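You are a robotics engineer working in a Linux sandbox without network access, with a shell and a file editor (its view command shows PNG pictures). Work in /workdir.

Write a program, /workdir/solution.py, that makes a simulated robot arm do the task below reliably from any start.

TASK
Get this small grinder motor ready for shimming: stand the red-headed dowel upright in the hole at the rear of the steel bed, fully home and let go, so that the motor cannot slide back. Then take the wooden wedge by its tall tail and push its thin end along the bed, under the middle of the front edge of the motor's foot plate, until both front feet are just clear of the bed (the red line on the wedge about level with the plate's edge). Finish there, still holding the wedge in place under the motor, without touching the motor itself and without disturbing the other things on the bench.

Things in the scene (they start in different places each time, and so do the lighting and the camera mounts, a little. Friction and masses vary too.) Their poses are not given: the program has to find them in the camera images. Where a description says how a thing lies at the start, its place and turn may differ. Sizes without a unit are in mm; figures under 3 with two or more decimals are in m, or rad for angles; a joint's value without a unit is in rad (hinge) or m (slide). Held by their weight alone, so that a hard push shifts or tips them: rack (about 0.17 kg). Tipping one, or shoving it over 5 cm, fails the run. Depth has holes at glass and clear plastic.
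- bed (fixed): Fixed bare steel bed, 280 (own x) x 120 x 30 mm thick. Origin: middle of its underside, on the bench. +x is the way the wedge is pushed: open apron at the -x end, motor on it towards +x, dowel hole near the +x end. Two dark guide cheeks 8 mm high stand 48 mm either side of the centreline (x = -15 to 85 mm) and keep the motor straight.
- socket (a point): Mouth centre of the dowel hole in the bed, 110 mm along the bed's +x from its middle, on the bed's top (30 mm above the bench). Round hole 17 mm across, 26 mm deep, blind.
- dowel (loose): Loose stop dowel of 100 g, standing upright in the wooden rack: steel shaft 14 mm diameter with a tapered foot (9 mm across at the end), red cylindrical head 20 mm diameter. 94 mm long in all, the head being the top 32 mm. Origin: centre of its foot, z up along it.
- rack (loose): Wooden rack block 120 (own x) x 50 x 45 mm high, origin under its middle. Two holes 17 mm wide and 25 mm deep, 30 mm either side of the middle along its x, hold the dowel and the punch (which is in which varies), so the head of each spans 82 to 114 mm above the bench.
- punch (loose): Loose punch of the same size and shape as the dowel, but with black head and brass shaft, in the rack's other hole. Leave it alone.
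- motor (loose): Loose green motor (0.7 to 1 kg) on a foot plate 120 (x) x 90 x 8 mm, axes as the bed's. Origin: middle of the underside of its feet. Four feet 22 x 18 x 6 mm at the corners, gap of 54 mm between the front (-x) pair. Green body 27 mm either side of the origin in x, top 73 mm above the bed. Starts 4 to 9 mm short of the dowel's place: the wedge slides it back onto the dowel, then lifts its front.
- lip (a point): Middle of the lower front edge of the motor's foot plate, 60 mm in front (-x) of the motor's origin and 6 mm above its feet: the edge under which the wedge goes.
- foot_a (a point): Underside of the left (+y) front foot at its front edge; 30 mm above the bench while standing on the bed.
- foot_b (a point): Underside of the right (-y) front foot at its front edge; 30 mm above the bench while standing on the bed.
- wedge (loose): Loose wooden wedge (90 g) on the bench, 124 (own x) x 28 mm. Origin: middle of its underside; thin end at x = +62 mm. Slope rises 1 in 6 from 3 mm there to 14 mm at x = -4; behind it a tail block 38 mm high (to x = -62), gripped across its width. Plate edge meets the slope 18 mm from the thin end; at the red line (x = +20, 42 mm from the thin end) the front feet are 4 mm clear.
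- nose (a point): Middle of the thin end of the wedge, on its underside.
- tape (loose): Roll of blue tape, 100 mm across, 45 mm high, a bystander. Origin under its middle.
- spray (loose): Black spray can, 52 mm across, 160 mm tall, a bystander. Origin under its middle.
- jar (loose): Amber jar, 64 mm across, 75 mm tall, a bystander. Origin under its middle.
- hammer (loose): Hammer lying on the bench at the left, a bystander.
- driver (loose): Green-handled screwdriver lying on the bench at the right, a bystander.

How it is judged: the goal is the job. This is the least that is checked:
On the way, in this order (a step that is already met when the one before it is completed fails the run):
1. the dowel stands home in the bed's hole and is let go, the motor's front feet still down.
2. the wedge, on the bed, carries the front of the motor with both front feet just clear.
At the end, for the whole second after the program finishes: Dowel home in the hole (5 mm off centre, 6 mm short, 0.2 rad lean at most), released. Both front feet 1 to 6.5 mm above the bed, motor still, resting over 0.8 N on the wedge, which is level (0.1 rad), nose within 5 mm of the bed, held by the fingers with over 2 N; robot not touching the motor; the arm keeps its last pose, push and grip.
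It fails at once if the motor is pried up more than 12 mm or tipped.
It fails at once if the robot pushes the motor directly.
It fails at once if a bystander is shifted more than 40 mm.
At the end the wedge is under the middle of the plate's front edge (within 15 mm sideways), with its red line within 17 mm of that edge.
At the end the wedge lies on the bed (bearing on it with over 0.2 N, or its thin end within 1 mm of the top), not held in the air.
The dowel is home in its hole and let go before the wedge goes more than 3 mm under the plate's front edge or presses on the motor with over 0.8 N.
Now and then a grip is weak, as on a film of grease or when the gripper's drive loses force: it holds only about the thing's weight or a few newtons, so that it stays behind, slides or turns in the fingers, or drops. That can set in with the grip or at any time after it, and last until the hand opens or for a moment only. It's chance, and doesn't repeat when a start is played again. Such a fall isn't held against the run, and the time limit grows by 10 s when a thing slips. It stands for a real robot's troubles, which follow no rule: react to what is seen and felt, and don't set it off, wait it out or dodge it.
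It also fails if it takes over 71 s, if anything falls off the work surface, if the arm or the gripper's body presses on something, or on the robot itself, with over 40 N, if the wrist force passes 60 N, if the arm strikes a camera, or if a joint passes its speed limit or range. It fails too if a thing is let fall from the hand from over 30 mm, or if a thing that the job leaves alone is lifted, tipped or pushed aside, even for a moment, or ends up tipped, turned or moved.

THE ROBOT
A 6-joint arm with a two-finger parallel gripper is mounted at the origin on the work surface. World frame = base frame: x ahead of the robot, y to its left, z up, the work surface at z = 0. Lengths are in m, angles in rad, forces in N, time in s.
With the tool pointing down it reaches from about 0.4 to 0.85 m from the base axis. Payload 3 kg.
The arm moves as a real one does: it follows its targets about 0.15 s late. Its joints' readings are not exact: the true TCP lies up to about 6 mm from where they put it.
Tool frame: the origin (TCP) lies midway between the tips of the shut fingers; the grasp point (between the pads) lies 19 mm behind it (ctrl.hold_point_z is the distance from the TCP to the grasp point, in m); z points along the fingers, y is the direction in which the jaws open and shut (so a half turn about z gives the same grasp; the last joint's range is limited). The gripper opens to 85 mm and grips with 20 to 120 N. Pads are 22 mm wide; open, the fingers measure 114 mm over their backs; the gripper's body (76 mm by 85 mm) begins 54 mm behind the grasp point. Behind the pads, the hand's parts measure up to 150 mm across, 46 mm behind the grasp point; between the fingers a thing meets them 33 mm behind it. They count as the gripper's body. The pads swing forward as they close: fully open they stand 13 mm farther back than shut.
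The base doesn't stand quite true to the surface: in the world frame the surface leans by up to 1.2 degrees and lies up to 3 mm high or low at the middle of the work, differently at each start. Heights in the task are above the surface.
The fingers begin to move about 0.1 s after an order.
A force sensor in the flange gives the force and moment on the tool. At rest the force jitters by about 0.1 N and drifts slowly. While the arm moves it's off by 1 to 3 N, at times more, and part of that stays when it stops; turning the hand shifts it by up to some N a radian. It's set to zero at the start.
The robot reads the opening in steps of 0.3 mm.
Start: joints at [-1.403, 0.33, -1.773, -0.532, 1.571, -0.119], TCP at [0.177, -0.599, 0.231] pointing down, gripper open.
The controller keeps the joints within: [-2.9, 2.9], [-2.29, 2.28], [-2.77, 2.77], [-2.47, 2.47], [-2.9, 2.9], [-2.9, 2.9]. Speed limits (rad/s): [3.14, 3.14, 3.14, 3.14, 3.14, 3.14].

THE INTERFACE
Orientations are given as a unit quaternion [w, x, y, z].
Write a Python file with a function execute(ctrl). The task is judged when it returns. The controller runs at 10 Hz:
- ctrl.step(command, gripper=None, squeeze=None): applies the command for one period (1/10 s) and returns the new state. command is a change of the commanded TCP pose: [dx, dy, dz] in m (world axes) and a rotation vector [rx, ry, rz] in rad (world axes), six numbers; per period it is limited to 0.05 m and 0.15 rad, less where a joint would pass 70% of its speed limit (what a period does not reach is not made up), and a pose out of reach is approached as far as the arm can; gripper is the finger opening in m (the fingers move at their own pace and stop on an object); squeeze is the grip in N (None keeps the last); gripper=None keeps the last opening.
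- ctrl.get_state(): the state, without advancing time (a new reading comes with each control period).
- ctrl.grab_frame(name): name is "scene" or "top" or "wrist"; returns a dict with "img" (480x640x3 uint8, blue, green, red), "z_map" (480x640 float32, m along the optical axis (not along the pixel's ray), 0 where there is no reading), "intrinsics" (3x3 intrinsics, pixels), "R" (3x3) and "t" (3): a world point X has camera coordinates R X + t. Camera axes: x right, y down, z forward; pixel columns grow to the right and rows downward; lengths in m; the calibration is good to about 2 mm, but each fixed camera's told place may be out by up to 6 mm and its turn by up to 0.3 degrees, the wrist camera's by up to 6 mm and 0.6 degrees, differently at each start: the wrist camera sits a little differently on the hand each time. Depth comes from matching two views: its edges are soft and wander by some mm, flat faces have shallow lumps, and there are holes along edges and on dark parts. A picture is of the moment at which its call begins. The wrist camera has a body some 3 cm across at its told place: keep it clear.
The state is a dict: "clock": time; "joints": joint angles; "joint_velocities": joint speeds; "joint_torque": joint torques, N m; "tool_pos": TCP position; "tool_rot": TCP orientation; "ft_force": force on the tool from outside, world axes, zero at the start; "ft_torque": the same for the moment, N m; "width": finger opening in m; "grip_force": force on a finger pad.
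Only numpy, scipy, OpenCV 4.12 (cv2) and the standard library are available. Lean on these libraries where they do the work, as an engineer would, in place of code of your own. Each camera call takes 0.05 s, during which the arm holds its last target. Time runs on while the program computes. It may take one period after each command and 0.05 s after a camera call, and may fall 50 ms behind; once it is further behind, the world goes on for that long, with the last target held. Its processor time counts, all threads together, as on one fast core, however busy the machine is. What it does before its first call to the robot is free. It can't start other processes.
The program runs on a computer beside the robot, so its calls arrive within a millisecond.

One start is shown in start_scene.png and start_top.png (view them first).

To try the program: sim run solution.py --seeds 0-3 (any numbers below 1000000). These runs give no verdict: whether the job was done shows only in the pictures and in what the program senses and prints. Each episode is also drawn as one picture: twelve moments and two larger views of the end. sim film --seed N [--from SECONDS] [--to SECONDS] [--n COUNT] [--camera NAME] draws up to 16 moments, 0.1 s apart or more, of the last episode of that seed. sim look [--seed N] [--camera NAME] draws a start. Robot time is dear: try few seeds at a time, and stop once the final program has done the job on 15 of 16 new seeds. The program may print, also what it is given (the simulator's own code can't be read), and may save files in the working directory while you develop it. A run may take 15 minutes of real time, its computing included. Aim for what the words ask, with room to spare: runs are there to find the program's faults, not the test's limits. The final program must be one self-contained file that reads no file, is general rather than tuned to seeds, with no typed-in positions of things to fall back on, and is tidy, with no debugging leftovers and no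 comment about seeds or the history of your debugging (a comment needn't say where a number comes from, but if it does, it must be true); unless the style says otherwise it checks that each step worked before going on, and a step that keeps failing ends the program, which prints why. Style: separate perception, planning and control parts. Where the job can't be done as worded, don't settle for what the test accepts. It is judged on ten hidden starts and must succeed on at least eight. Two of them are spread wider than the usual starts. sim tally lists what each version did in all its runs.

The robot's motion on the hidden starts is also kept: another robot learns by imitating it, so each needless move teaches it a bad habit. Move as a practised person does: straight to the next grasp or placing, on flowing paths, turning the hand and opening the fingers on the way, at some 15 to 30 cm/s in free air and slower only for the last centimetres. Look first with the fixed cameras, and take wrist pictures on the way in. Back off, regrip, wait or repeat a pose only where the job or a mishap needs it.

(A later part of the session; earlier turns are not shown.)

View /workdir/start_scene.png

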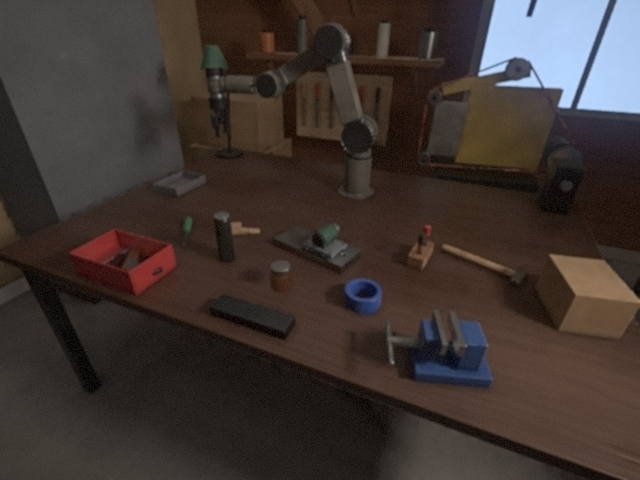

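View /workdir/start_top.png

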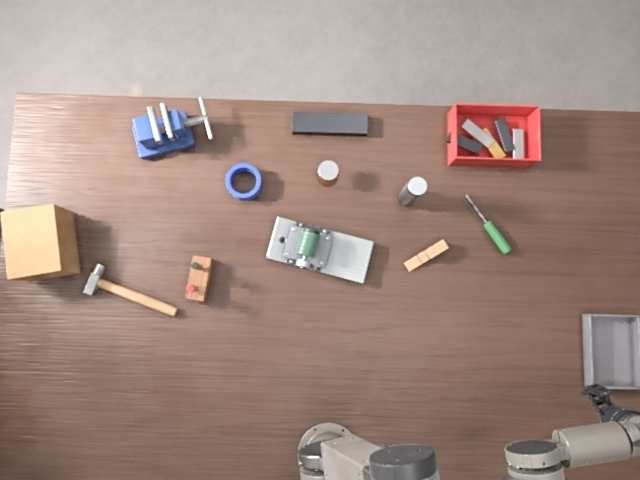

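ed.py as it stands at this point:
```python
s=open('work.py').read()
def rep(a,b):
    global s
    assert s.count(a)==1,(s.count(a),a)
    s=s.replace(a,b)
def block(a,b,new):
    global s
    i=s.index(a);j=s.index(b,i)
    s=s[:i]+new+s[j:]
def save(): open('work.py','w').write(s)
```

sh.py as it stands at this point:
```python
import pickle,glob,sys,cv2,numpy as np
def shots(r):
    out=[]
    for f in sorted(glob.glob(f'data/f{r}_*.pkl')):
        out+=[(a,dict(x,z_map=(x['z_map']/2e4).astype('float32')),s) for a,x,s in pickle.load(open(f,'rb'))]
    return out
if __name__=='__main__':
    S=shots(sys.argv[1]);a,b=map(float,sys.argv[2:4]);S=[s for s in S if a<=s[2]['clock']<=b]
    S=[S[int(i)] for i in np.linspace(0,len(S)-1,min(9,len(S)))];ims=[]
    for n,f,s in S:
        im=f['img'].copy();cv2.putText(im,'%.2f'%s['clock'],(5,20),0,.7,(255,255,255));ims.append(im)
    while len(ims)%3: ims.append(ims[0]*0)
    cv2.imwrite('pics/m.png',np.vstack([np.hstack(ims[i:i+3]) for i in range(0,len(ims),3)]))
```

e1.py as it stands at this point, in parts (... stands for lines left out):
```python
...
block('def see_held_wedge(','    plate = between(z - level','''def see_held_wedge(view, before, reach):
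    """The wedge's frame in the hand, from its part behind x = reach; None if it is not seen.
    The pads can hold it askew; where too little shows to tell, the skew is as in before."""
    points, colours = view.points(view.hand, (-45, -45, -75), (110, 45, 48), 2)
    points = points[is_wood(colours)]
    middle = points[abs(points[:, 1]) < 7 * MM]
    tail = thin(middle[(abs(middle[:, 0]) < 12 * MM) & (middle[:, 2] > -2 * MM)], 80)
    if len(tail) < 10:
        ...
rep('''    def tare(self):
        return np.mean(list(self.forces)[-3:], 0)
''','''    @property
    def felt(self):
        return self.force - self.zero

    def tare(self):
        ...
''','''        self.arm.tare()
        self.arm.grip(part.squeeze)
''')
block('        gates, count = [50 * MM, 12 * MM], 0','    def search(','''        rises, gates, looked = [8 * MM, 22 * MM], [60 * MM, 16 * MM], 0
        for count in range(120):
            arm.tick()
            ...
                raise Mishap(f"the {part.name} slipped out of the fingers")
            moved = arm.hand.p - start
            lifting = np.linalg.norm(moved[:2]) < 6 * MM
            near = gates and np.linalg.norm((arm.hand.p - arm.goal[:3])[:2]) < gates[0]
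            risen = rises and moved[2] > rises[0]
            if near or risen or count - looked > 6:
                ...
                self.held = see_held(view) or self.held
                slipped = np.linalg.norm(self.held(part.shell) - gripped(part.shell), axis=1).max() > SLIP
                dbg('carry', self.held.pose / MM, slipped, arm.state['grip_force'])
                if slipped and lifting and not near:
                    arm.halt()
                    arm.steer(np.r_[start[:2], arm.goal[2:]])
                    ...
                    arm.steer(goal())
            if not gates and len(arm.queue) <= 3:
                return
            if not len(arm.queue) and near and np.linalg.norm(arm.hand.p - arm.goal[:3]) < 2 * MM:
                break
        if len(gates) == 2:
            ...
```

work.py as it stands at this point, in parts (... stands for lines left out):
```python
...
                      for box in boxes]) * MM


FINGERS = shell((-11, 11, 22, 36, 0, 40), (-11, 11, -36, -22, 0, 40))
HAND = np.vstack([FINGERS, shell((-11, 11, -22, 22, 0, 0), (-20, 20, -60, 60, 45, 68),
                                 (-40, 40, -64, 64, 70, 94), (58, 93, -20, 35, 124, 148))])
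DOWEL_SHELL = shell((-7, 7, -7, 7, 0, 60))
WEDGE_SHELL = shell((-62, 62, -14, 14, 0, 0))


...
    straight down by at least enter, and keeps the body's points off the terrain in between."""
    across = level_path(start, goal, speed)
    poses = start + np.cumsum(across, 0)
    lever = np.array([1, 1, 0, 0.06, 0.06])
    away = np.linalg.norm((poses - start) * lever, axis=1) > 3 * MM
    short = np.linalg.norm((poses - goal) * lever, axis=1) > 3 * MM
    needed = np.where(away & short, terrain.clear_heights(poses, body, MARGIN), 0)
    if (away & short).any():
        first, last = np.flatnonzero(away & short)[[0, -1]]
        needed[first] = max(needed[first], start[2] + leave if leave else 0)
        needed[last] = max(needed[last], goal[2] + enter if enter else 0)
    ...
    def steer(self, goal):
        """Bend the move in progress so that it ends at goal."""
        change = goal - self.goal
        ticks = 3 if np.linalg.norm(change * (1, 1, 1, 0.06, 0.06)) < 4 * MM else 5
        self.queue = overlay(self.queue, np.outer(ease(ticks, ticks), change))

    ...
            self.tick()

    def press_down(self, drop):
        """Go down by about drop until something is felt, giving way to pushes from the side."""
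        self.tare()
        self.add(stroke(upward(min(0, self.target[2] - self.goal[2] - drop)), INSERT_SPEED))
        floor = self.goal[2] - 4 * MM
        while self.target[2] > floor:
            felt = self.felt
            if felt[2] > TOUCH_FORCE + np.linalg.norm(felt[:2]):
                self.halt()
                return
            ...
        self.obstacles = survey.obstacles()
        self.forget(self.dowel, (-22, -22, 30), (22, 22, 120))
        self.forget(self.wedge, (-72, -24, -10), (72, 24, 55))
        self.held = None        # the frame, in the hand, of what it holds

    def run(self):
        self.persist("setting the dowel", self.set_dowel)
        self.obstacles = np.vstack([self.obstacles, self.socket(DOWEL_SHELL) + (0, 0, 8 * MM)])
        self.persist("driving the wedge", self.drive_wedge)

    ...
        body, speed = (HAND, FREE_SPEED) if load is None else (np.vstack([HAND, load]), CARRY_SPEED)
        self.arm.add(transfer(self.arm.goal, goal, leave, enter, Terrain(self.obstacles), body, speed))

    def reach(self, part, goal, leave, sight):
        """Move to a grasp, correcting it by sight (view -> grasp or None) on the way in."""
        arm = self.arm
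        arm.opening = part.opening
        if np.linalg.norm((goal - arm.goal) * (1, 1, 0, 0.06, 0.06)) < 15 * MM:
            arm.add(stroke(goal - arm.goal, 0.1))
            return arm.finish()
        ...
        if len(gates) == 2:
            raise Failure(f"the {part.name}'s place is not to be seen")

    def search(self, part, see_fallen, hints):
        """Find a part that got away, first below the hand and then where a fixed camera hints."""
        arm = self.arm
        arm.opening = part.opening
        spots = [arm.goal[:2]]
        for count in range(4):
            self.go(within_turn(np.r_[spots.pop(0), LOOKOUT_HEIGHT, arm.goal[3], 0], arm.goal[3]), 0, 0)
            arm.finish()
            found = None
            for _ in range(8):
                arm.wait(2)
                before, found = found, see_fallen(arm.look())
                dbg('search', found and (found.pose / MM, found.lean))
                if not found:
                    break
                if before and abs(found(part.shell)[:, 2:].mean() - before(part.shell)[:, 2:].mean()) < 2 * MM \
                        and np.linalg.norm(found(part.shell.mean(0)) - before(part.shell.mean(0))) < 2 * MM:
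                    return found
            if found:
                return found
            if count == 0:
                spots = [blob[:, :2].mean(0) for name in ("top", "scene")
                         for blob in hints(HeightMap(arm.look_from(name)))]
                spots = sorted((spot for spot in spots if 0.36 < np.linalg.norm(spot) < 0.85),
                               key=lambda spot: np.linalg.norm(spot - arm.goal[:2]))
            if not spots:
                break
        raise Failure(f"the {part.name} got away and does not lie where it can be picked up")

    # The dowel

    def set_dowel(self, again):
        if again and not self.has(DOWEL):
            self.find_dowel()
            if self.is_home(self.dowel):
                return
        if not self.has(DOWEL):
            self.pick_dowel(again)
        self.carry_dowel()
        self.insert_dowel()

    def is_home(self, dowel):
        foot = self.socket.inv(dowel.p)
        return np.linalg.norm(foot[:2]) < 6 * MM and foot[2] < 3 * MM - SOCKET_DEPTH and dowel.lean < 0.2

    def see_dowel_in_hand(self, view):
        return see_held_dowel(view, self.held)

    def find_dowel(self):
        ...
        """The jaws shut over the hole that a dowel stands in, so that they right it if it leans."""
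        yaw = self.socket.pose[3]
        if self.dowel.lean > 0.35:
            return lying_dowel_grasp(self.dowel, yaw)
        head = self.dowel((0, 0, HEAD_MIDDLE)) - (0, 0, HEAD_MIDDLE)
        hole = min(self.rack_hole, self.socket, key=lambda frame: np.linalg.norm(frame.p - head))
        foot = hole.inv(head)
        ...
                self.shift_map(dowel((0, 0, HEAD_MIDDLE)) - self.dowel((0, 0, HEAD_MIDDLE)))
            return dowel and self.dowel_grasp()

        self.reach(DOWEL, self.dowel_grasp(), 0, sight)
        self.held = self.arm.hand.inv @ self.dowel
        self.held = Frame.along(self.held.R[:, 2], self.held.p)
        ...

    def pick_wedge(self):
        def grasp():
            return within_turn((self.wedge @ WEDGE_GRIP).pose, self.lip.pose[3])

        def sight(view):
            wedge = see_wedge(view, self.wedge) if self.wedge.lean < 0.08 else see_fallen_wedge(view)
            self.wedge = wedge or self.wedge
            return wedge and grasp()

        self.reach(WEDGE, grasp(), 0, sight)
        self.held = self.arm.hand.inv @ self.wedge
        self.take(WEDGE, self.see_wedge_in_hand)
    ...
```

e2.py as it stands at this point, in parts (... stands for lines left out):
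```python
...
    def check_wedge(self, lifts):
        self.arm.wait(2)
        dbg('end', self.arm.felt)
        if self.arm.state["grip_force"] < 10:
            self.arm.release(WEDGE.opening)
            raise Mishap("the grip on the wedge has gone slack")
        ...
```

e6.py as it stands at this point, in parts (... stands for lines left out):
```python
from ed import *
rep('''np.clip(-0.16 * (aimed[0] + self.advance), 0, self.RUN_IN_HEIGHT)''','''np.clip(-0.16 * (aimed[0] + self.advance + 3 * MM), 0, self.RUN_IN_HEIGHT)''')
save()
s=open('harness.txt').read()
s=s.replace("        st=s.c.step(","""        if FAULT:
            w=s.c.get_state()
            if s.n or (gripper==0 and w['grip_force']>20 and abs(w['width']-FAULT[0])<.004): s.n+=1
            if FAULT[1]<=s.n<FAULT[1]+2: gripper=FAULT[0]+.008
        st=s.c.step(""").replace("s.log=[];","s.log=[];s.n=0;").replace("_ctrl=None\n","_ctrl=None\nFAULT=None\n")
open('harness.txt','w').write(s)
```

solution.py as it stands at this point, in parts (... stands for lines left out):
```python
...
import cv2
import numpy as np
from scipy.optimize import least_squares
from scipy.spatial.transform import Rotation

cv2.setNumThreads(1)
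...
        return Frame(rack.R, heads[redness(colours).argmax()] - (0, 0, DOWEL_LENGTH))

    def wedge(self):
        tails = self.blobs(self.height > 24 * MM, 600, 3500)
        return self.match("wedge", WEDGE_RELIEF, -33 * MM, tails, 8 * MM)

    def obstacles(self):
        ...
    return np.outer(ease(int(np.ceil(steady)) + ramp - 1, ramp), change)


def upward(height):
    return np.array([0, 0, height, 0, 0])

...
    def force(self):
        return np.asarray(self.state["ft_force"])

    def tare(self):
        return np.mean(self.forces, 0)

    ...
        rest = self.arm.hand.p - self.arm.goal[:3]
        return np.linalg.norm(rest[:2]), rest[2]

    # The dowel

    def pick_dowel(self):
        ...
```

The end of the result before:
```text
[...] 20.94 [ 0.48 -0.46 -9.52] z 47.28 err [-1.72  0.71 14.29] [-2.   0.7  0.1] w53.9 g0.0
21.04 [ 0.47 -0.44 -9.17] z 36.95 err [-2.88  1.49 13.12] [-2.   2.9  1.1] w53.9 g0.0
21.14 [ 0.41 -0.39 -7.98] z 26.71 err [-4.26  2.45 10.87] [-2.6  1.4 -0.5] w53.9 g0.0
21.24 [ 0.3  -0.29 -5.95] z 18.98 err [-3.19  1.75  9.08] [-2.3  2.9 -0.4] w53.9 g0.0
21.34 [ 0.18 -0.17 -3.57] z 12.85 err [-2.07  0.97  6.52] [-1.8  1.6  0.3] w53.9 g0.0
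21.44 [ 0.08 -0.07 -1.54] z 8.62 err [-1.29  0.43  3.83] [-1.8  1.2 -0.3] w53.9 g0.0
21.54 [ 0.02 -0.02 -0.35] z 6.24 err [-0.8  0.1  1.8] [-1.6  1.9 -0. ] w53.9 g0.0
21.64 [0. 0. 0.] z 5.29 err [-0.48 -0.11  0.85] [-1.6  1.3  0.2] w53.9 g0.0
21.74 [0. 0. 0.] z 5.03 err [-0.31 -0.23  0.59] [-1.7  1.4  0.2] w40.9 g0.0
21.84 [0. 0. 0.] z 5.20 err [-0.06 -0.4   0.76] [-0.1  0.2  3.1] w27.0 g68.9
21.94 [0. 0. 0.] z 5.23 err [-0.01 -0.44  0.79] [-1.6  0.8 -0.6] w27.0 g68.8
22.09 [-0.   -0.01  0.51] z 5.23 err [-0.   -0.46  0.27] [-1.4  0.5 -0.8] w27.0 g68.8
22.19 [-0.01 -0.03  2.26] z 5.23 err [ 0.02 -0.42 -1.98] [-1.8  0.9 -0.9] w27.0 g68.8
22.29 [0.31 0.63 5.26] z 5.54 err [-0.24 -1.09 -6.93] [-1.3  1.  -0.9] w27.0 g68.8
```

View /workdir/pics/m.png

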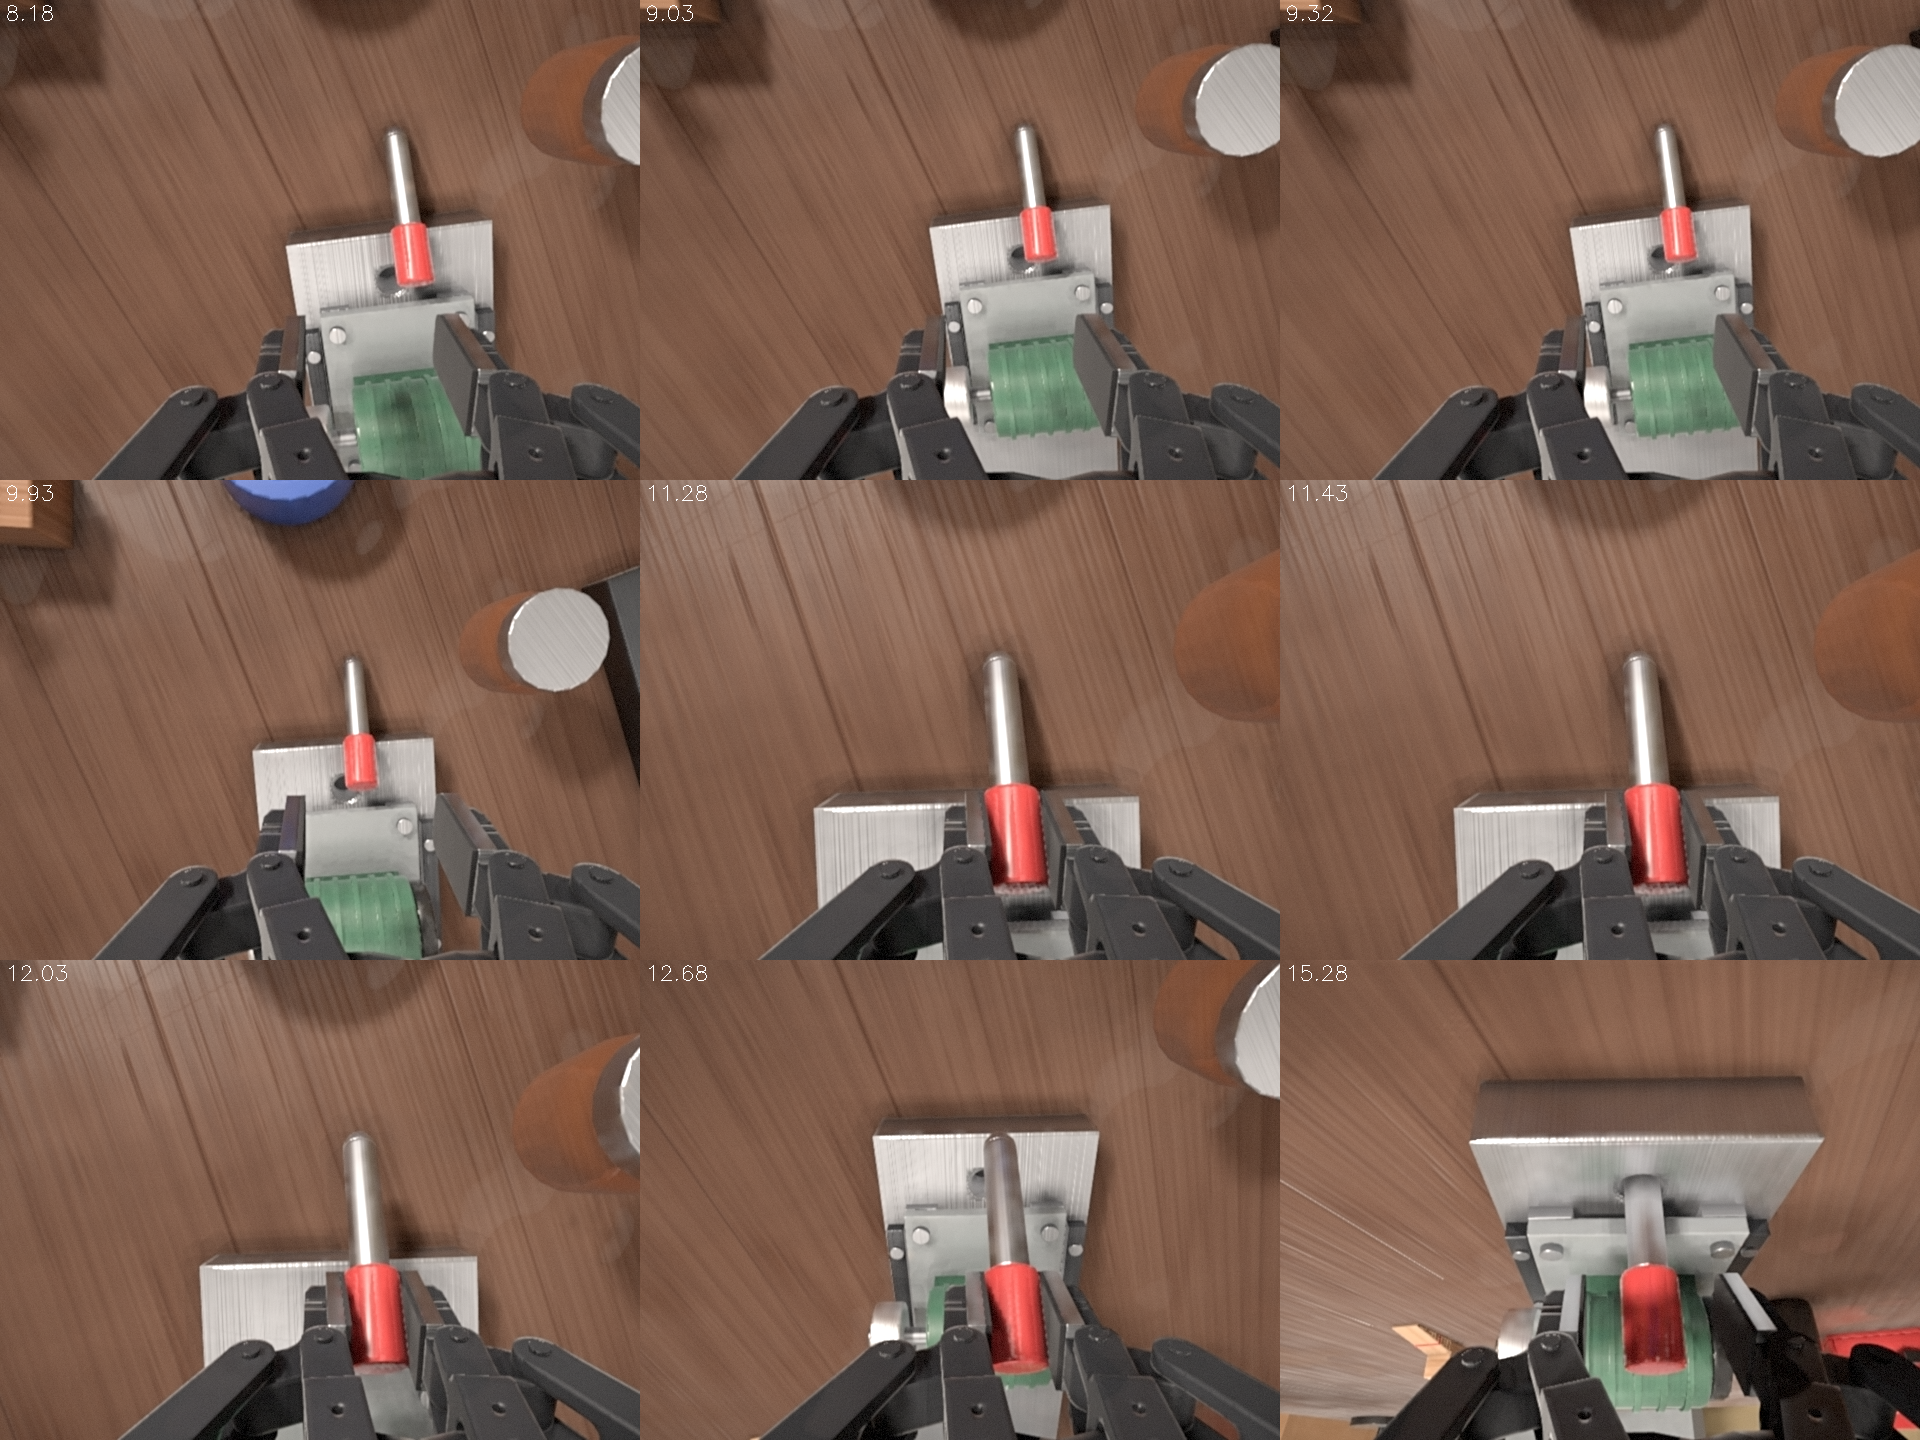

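```bash
cd /workdir; cat > e7.py <<'E'
from ed import *
rep('''    points, colours = view.points(view.hand, (-45, -45, -75), (110, 45, 48), 2)
    points = points[is_wood(colours)]
    middle = points[abs(points[:, 1]) < 7 * MM]''','''    points, _ = view.points(view.hand, (-45, -45, -75), (110, 45, 48), 2)
    middle = points[(abs(points[:, 1]) < 7 * MM) & (points[:, 0] < 55 * MM)]''')
rep('''        tails = self.blobs(self.height > 24 * MM, 600, 3500)
''','''        tall = self.height > 24 * MM
        tails = self.blobs(tall, 600, 3500) + self.blobs(tall & is_wood(self.view.img), 600, 3500)
''')
rep('''    def tare(self):''','''    def remaining(self):
        """How far the hand still has to go: across (turns included) and down."""
        rest = self.hand.pose - self.goal
        rest[3] = wrap(rest[3])
        return spread(rest), rest[2]

    def tare(self):''')
rep('''def upward(''','''def spread(change):
    """The size of a change of hand pose, height aside, with turns counted at the hand's edge."""
    return np.linalg.norm(change * np.array([1, 1, 0, 0.06, 0.06]), axis=-1)


def upward(''')
rep('''    lever = np.array([1, 1, 0, 0.06, 0.06])
    away = np.linalg.norm((poses - start) * lever, axis=1) > 3 * MM
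    short = np.linalg.norm((poses - goal) * lever, axis=1) > 3 * MM
    needed = np.where(away & short, terrain.clear_heights(poses, body, MARGIN), 0)
    if (away & short).any():
        first, last = np.flatnonzero(away & short)[[0, -1]]''','''    on_the_way = np.minimum(spread(poses - start), spread(poses - goal)) > 3 * MM
    needed = np.where(on_the_way, terrain.clear_heights(poses, body, MARGIN), 0)
    if on_the_way.any():
        first, last = np.flatnonzero(on_the_way)[[0, -1]]''')
rep("ticks = 3 if np.linalg.norm(change * (1, 1, 1, 0.06, 0.06)) < 4 * MM else 5","ticks = 3 if np.hypot(spread(change), change[2]) < 4 * MM else 5")
block('    def reach(','    def has(','''    def reach(self, part, goal, sight):
        """Move to a grasp, correcting it by sight (view -> grasp or None) on the way in."""
        arm = self.arm
        arm.opening = part.opening
        above = arm.goal[2] - goal[2]
        if spread(goal - arm.goal) < 15 * MM and above < 65 * MM:
            arm.add(stroke(goal - arm.goal, 0.1))
            arm.finish()
            return
        self.go(goal, max(0, 45 * MM - above), 62 * MM)
        gates = [50 * MM, 12 * MM]
        while len(arm.queue):
            arm.tick()
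            across, down = arm.remaining()
            if not gates or across > gates[0]:
                continue
            if down > 38 * MM:
                goal = sight(arm.look())
                dbg('sight', part.name, goal is not None and (goal - arm.goal) / MM, across, down)
                if goal is not None:
                    arm.steer(goal)
                    gates.pop(0)
            elif len(gates) == 2 and arm.queue[:, 2].max(initial=0) < 0.5 * MM:
                arm.halt()
                raise Mishap(f"the {part.name} is not where it was expected")

''')
rep('self.reach(DOWEL, self.dowel_grasp(), 0, sight)','self.reach(DOWEL, self.dowel_grasp(), sight)')
rep('self.reach(WEDGE, grasp(), 0, sight)','self.reach(WEDGE, grasp(), sight)')
rep("near = gates and np.linalg.norm((arm.hand.p - arm.goal[:3])[:2]) < gates[0]","near = gates and arm.remaining()[0] < gates[0]")
rep("if not len(arm.queue) and near and np.linalg.norm(arm.hand.p - arm.goal[:3]) < 2 * MM:","if near and not len(arm.queue) and np.hypot(*arm.remaining()) < 4 * MM:")
rep("if slipped and lifting and not near:","if lifting and not near and (slipped or arm.is_slack):")
rep('''        if self.arm.state["grip_force"] < 10:''','''        if self.arm.is_slack:''')
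rep('''    @property
    def felt(self):''','''    @property
    def is_slack(self):
        return self.state["grip_force"] < 10

    @property
    def felt(self):''')
rep('''        """Go down by about drop until something is felt, giving way to pushes from the side."""
        self.tare()
''','''        """Lower what is held by about drop, until it is felt to rest or gets away, giving way
        to pushes from the side."""
        self.tare()
        width = self.width
''')
rep("if felt[2] > TOUCH_FORCE + np.linalg.norm(felt[:2]):","if felt[2] > TOUCH_FORCE + np.linalg.norm(felt[:2]) or self.width < width - 4 * MM:")
# clearance for fallen parts
rep('''            return lying_dowel_grasp(self.dowel, yaw)
''','''            return self.with_room(DOWEL, lying_dowel_grasp(self.dowel, yaw))
''')
rep('''            return within_turn((self.wedge @ WEDGE_GRIP).pose, self.lip.pose[3])
''','''            return self.with_room(WEDGE, within_turn((self.wedge @ WEDGE_GRIP).pose, self.lip.pose[3]))
''')
block('    def search(','    # The dowel','''    def search(self, part, see_fallen, hints):
        """Find a part that got away, first below the hand and then where a fixed camera hints."""
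        arm = self.arm
        found = self.watch(part, arm.goal[:2], see_fallen)
        if found:
            return found
        spots = [blob[:, :2].mean(0) for name in ("top", "scene") for blob in hints(HeightMap(arm.look_from(name)))]
        spots = sorted((spot for spot in spots if 0.36 < np.linalg.norm(spot) < 0.85),
                       key=lambda spot: np.linalg.norm(spot - arm.goal[:2]))
        for spot in spots[:3]:
            found = self.watch(part, spot, see_fallen)
            if found:
                return found
        raise Failure(f"the {part.name} got away and is not to be found lying so that it can be picked up")

    def watch(self, part, spot, see_fallen):
        """Look down from over a spot until the part, if it is there, has come to rest."""
        arm = self.arm
        self.go(within_turn(np.r_[spot, LOOKOUT_HEIGHT, arm.goal[3], 0], arm.goal[3]), 0, 0)
        arm.finish()
        found = None
        for count in range(12):
            arm.wait(2)
            view = arm.look()
            before, found = found, see_fallen(view)
            dbg('search', found and (found.pose / MM, found.lean))
            if not found and not before and count > 0:
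                return None
            if found and before and np.linalg.norm(found.p - before.p) < 2 * MM:
                break
        if found:
            around = HeightMap(view).obstacles()
            gaps = cKDTree(found(part.shell)).query(around, distance_upper_bound=0.02)[0]
            self.surroundings[part.name] = Terrain(around[gaps > 14 * MM])
        return found

    def with_room(self, part, grasp):
        """The grasp of a fallen part, raised a little if the hand would meet what lies round it."""
        if part.name not in self.surroundings:
            return grasp
        lack = self.surroundings[part.name].clear_heights([grasp], HAND, 2 * MM)[0] - grasp[2]
        dbg('room', lack)
        if lack > 9 * MM:
            raise Failure(f"the {part.name} has fallen where the hand has no room to take it")
        return grasp + upward(max(lack, 0))

''')
rep('''        self.held = None        # the frame, in the hand, of what it holds
''','''        self.held = None        # the frame, in the hand, of what it holds
        self.surroundings = {}  # the terrain round each part that has fallen
''')
rep('from scipy.spatial.transform','from scipy.spatial import cKDTree\nfrom scipy.spatial.transform')
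rep('''FINGERS = shell((-11, 11, 22, 36, 0, 40), (-11, 11, -36, -22, 0, 40))
HAND = np.vstack([FINGERS, shell((-11, 11, -22, 22, 0, 0), (-20, 20, -60, 60, 45, 68),
                                 (-40, 40, -64, 64, 70, 94), (58, 93, -20, 35, 124, 148))])
DOWEL_SHELL = shell((-7, 7, -7, 7, 0, 60))
WEDGE_SHELL = shell((-62, 62, -14, 14, 0, 0))''','''HAND = shell((-11, 11, -36, 36, 0, 40),         # fingers
             (-20, 20, -60, 60, 45, 68),        # knuckles
             (-40, 40, -64, 64, 70, 94),        # body
             (58, 93, -20, 35, 124, 148))       # camera
DOWEL_SHELL = shell((-7, 7, -7, 7, 0, 94))
WEDGE_SHELL = shell((-62, 62, -14, 14, 0, 6), (-62, -4, -14, 14, 14, 38))''')
rep("self.socket(DOWEL_SHELL) + (0, 0, 8 * MM)","self.socket(DOWEL_SHELL) - (0, 0, SOCKET_DEPTH)")
rep('''        arm.opening = part.opening
        above''','''        arm.opening = part.opening
        above''')
save()
s=open('harness.txt').read()
s=s.replace("FAULT[1]+2: gripper=FAULT[0]+.008","FAULT[1]+FAULT[2]: gripper=FAULT[0]+FAULT[3]")
open('harness.txt','w').write(s)
E
python3 e7.py; cat > t7.py <<'E'
import work,time
from work import *
from sh import shots
work.dbg=lambda*a:0
np.set_printoptions(precision=2,suppress=True,linewidth=150)
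class C:
    def __init__(s,S): s.S=S
    def grab_frame(s,n): return s.S[0 if n=='top' else 1][1]
    def get_state(s): return s.S[1][2]
for r in (0,4,6,7,9,10,11,12,15,17,18):
    S=shots(r);j=Job(C(S));H=HeightMap(View(S[0][1],j.arm.bench.inv@told_camera(S[0][1])))
    hsv=cv2.cvtColor(H.view.img,cv2.COLOR_BGR2HSV);g=sample(hsv,H.view.project(j.lip([[.06,y,.07] for y in (-.02,0,.02)])))
    mis=[H.misfit(m,np.r_[f.p[:2],0,f.pose[3]])*1e3 for m,f in ((BED_RELIEF,j.socket@Frame(p=(-.11,0,0))),(WEDGE_RELIEF,j.wedge))]
    j.arm.state=S[4][2];v=j.arm.view(S[4][1]);P,c=v.points(v.hand,(-11,-7,6),(12,7,38),2);red=np.percentile(redness(c),(10,50))
    P,c=v.points(j.dowel,(-40,-40,15),(40,40,32),2);wood=np.percentile(redness(c),(50,99))
    P,c=v.points(Frame(),(200,-400,-10),(900,700,10),4);ben=np.percentile(redness(c),(50,99))
    j.arm.state=S[-3][2];v=j.arm.view(S[-3][1]);P,c=v.points(v.hand,(-11,-7,20),(12,7,38),2);t=time.process_time();h=see_held_wedge(v,WEDGE_GRIP.inv,.015);t=time.process_time()-t
    print(r,'green',g.mean(0),'misfit',np.array(mis),'head',red,'rack',wood,'bench',ben,'R/B',np.percentile(c[:,2]/c[:,0],10).round(2),h.pose*1e3,round(t,3))
S=shots(19);j=Job(C(S))
for n,f,s in S:
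    if n=='wrist' and 17<s['clock']<19.5:
        j.arm.state=s;v=j.arm.view(f);w=see_fallen_wedge(v);print(s['clock'],[len(b) for b in HeightMap(v).wooden_things()],w and w.pose)
E
python3 t7.py; python3 sh.py 19 15.9 19.5
```

View /workdir/pics/m.png

```text
0 green [ 72.    58.33 158.67] misfit [6.01 6.12] head [0.36 0.44] rack [-0.03  0.03] bench [0.05 0.08] R/B 1.57 [25.14  0.   -9.43 -0.    6.59] 0.021
4 green [ 69.67  51.67 176.  ] misfit [6.15 5.89] head [0.4 0.5] rack [0.01 0.07] bench [0.06 0.1 ] R/B 1.55 [25.05  0.   -9.44 -0.    8.09] 0.017
6 green [ 73.    59.67 177.33] misfit [6.47 5.14] head [0.5  0.53] rack [-0.02  0.06] bench [0.05 0.07] R/B 1.47 [24.29  0.   -9.65 -0.    8.48] 0.019
7 green [ 70.33  55.67 197.  ] misfit [6.12 5.77] head [0.48 0.53] rack [0.08 0.11] bench [0.06 0.08] R/B 1.55 [ 23.62   0.   -10.19  -0.    28.64] 0.018
9 green [ 72.  53. 196.] misfit [5.97 5.03] head [0.43 0.5 ] rack [-0.01  0.05] bench [0.06 0.13] R/B 1.54 [25.56  0.   -9.51 -0.    3.15] 0.022
10 green [ 72.    53.33 163.  ] misfit [5.99 5.23] head [0.42 0.48] rack [-0.02  0.05] bench [0.04 0.07] R/B 1.61 [25.51  0.   -9.32 -0.    2.52] 0.022
11 green [ 71.67  54.   179.  ] misfit [5.84 5.64] head [0.41 0.56] rack [0.01 0.04] bench [0.08 0.12] R/B 1.54 [25.39  0.   -9.66 -0.    4.71] 0.02
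12 green [ 73.67  50.67 195.33] misfit [6.03 5.59] head [0.43 0.56] rack [-0.01  0.02] bench [0.06 0.09] R/B 1.52 [27.08  0.   -9.13 -0.   10.82] 0.018
15 green [ 72.33  55.33 182.33] misfit [6.39 4.84] head [0.42 0.47] rack [-0.01  0.04] bench [0.08 0.12] R/B 1.62 [23.53  0.   -9.23 -0.   -8.91] 0.019
17 green [ 71.67  53.   169.33] misfit [5.92 4.98] head [0.43 0.53] rack [0.01 0.04] bench [0.07 0.09] R/B 1.61 [24.88  0.   -9.66 -0.   13.84] 0.018
18 green [ 70.    56.67 193.  ] misfit [6.39 4.69] head [0.47 0.57] rack [0.   0.06] bench [0.05 0.09] R/B 1.54 [24.39  0.   -9.92 -0.    7.4 ] 0.019
17.4167 [6897] [ 0.51 -0.22 -0.    1.15  0.  ]
17.6667 [6927] None
18.8167 [7606] [ 0.51 -0.22  0.    1.17  0.  ]
19.1417 [7684] [ 0.51 -0.22  0.    1.16 -0.  ]
```

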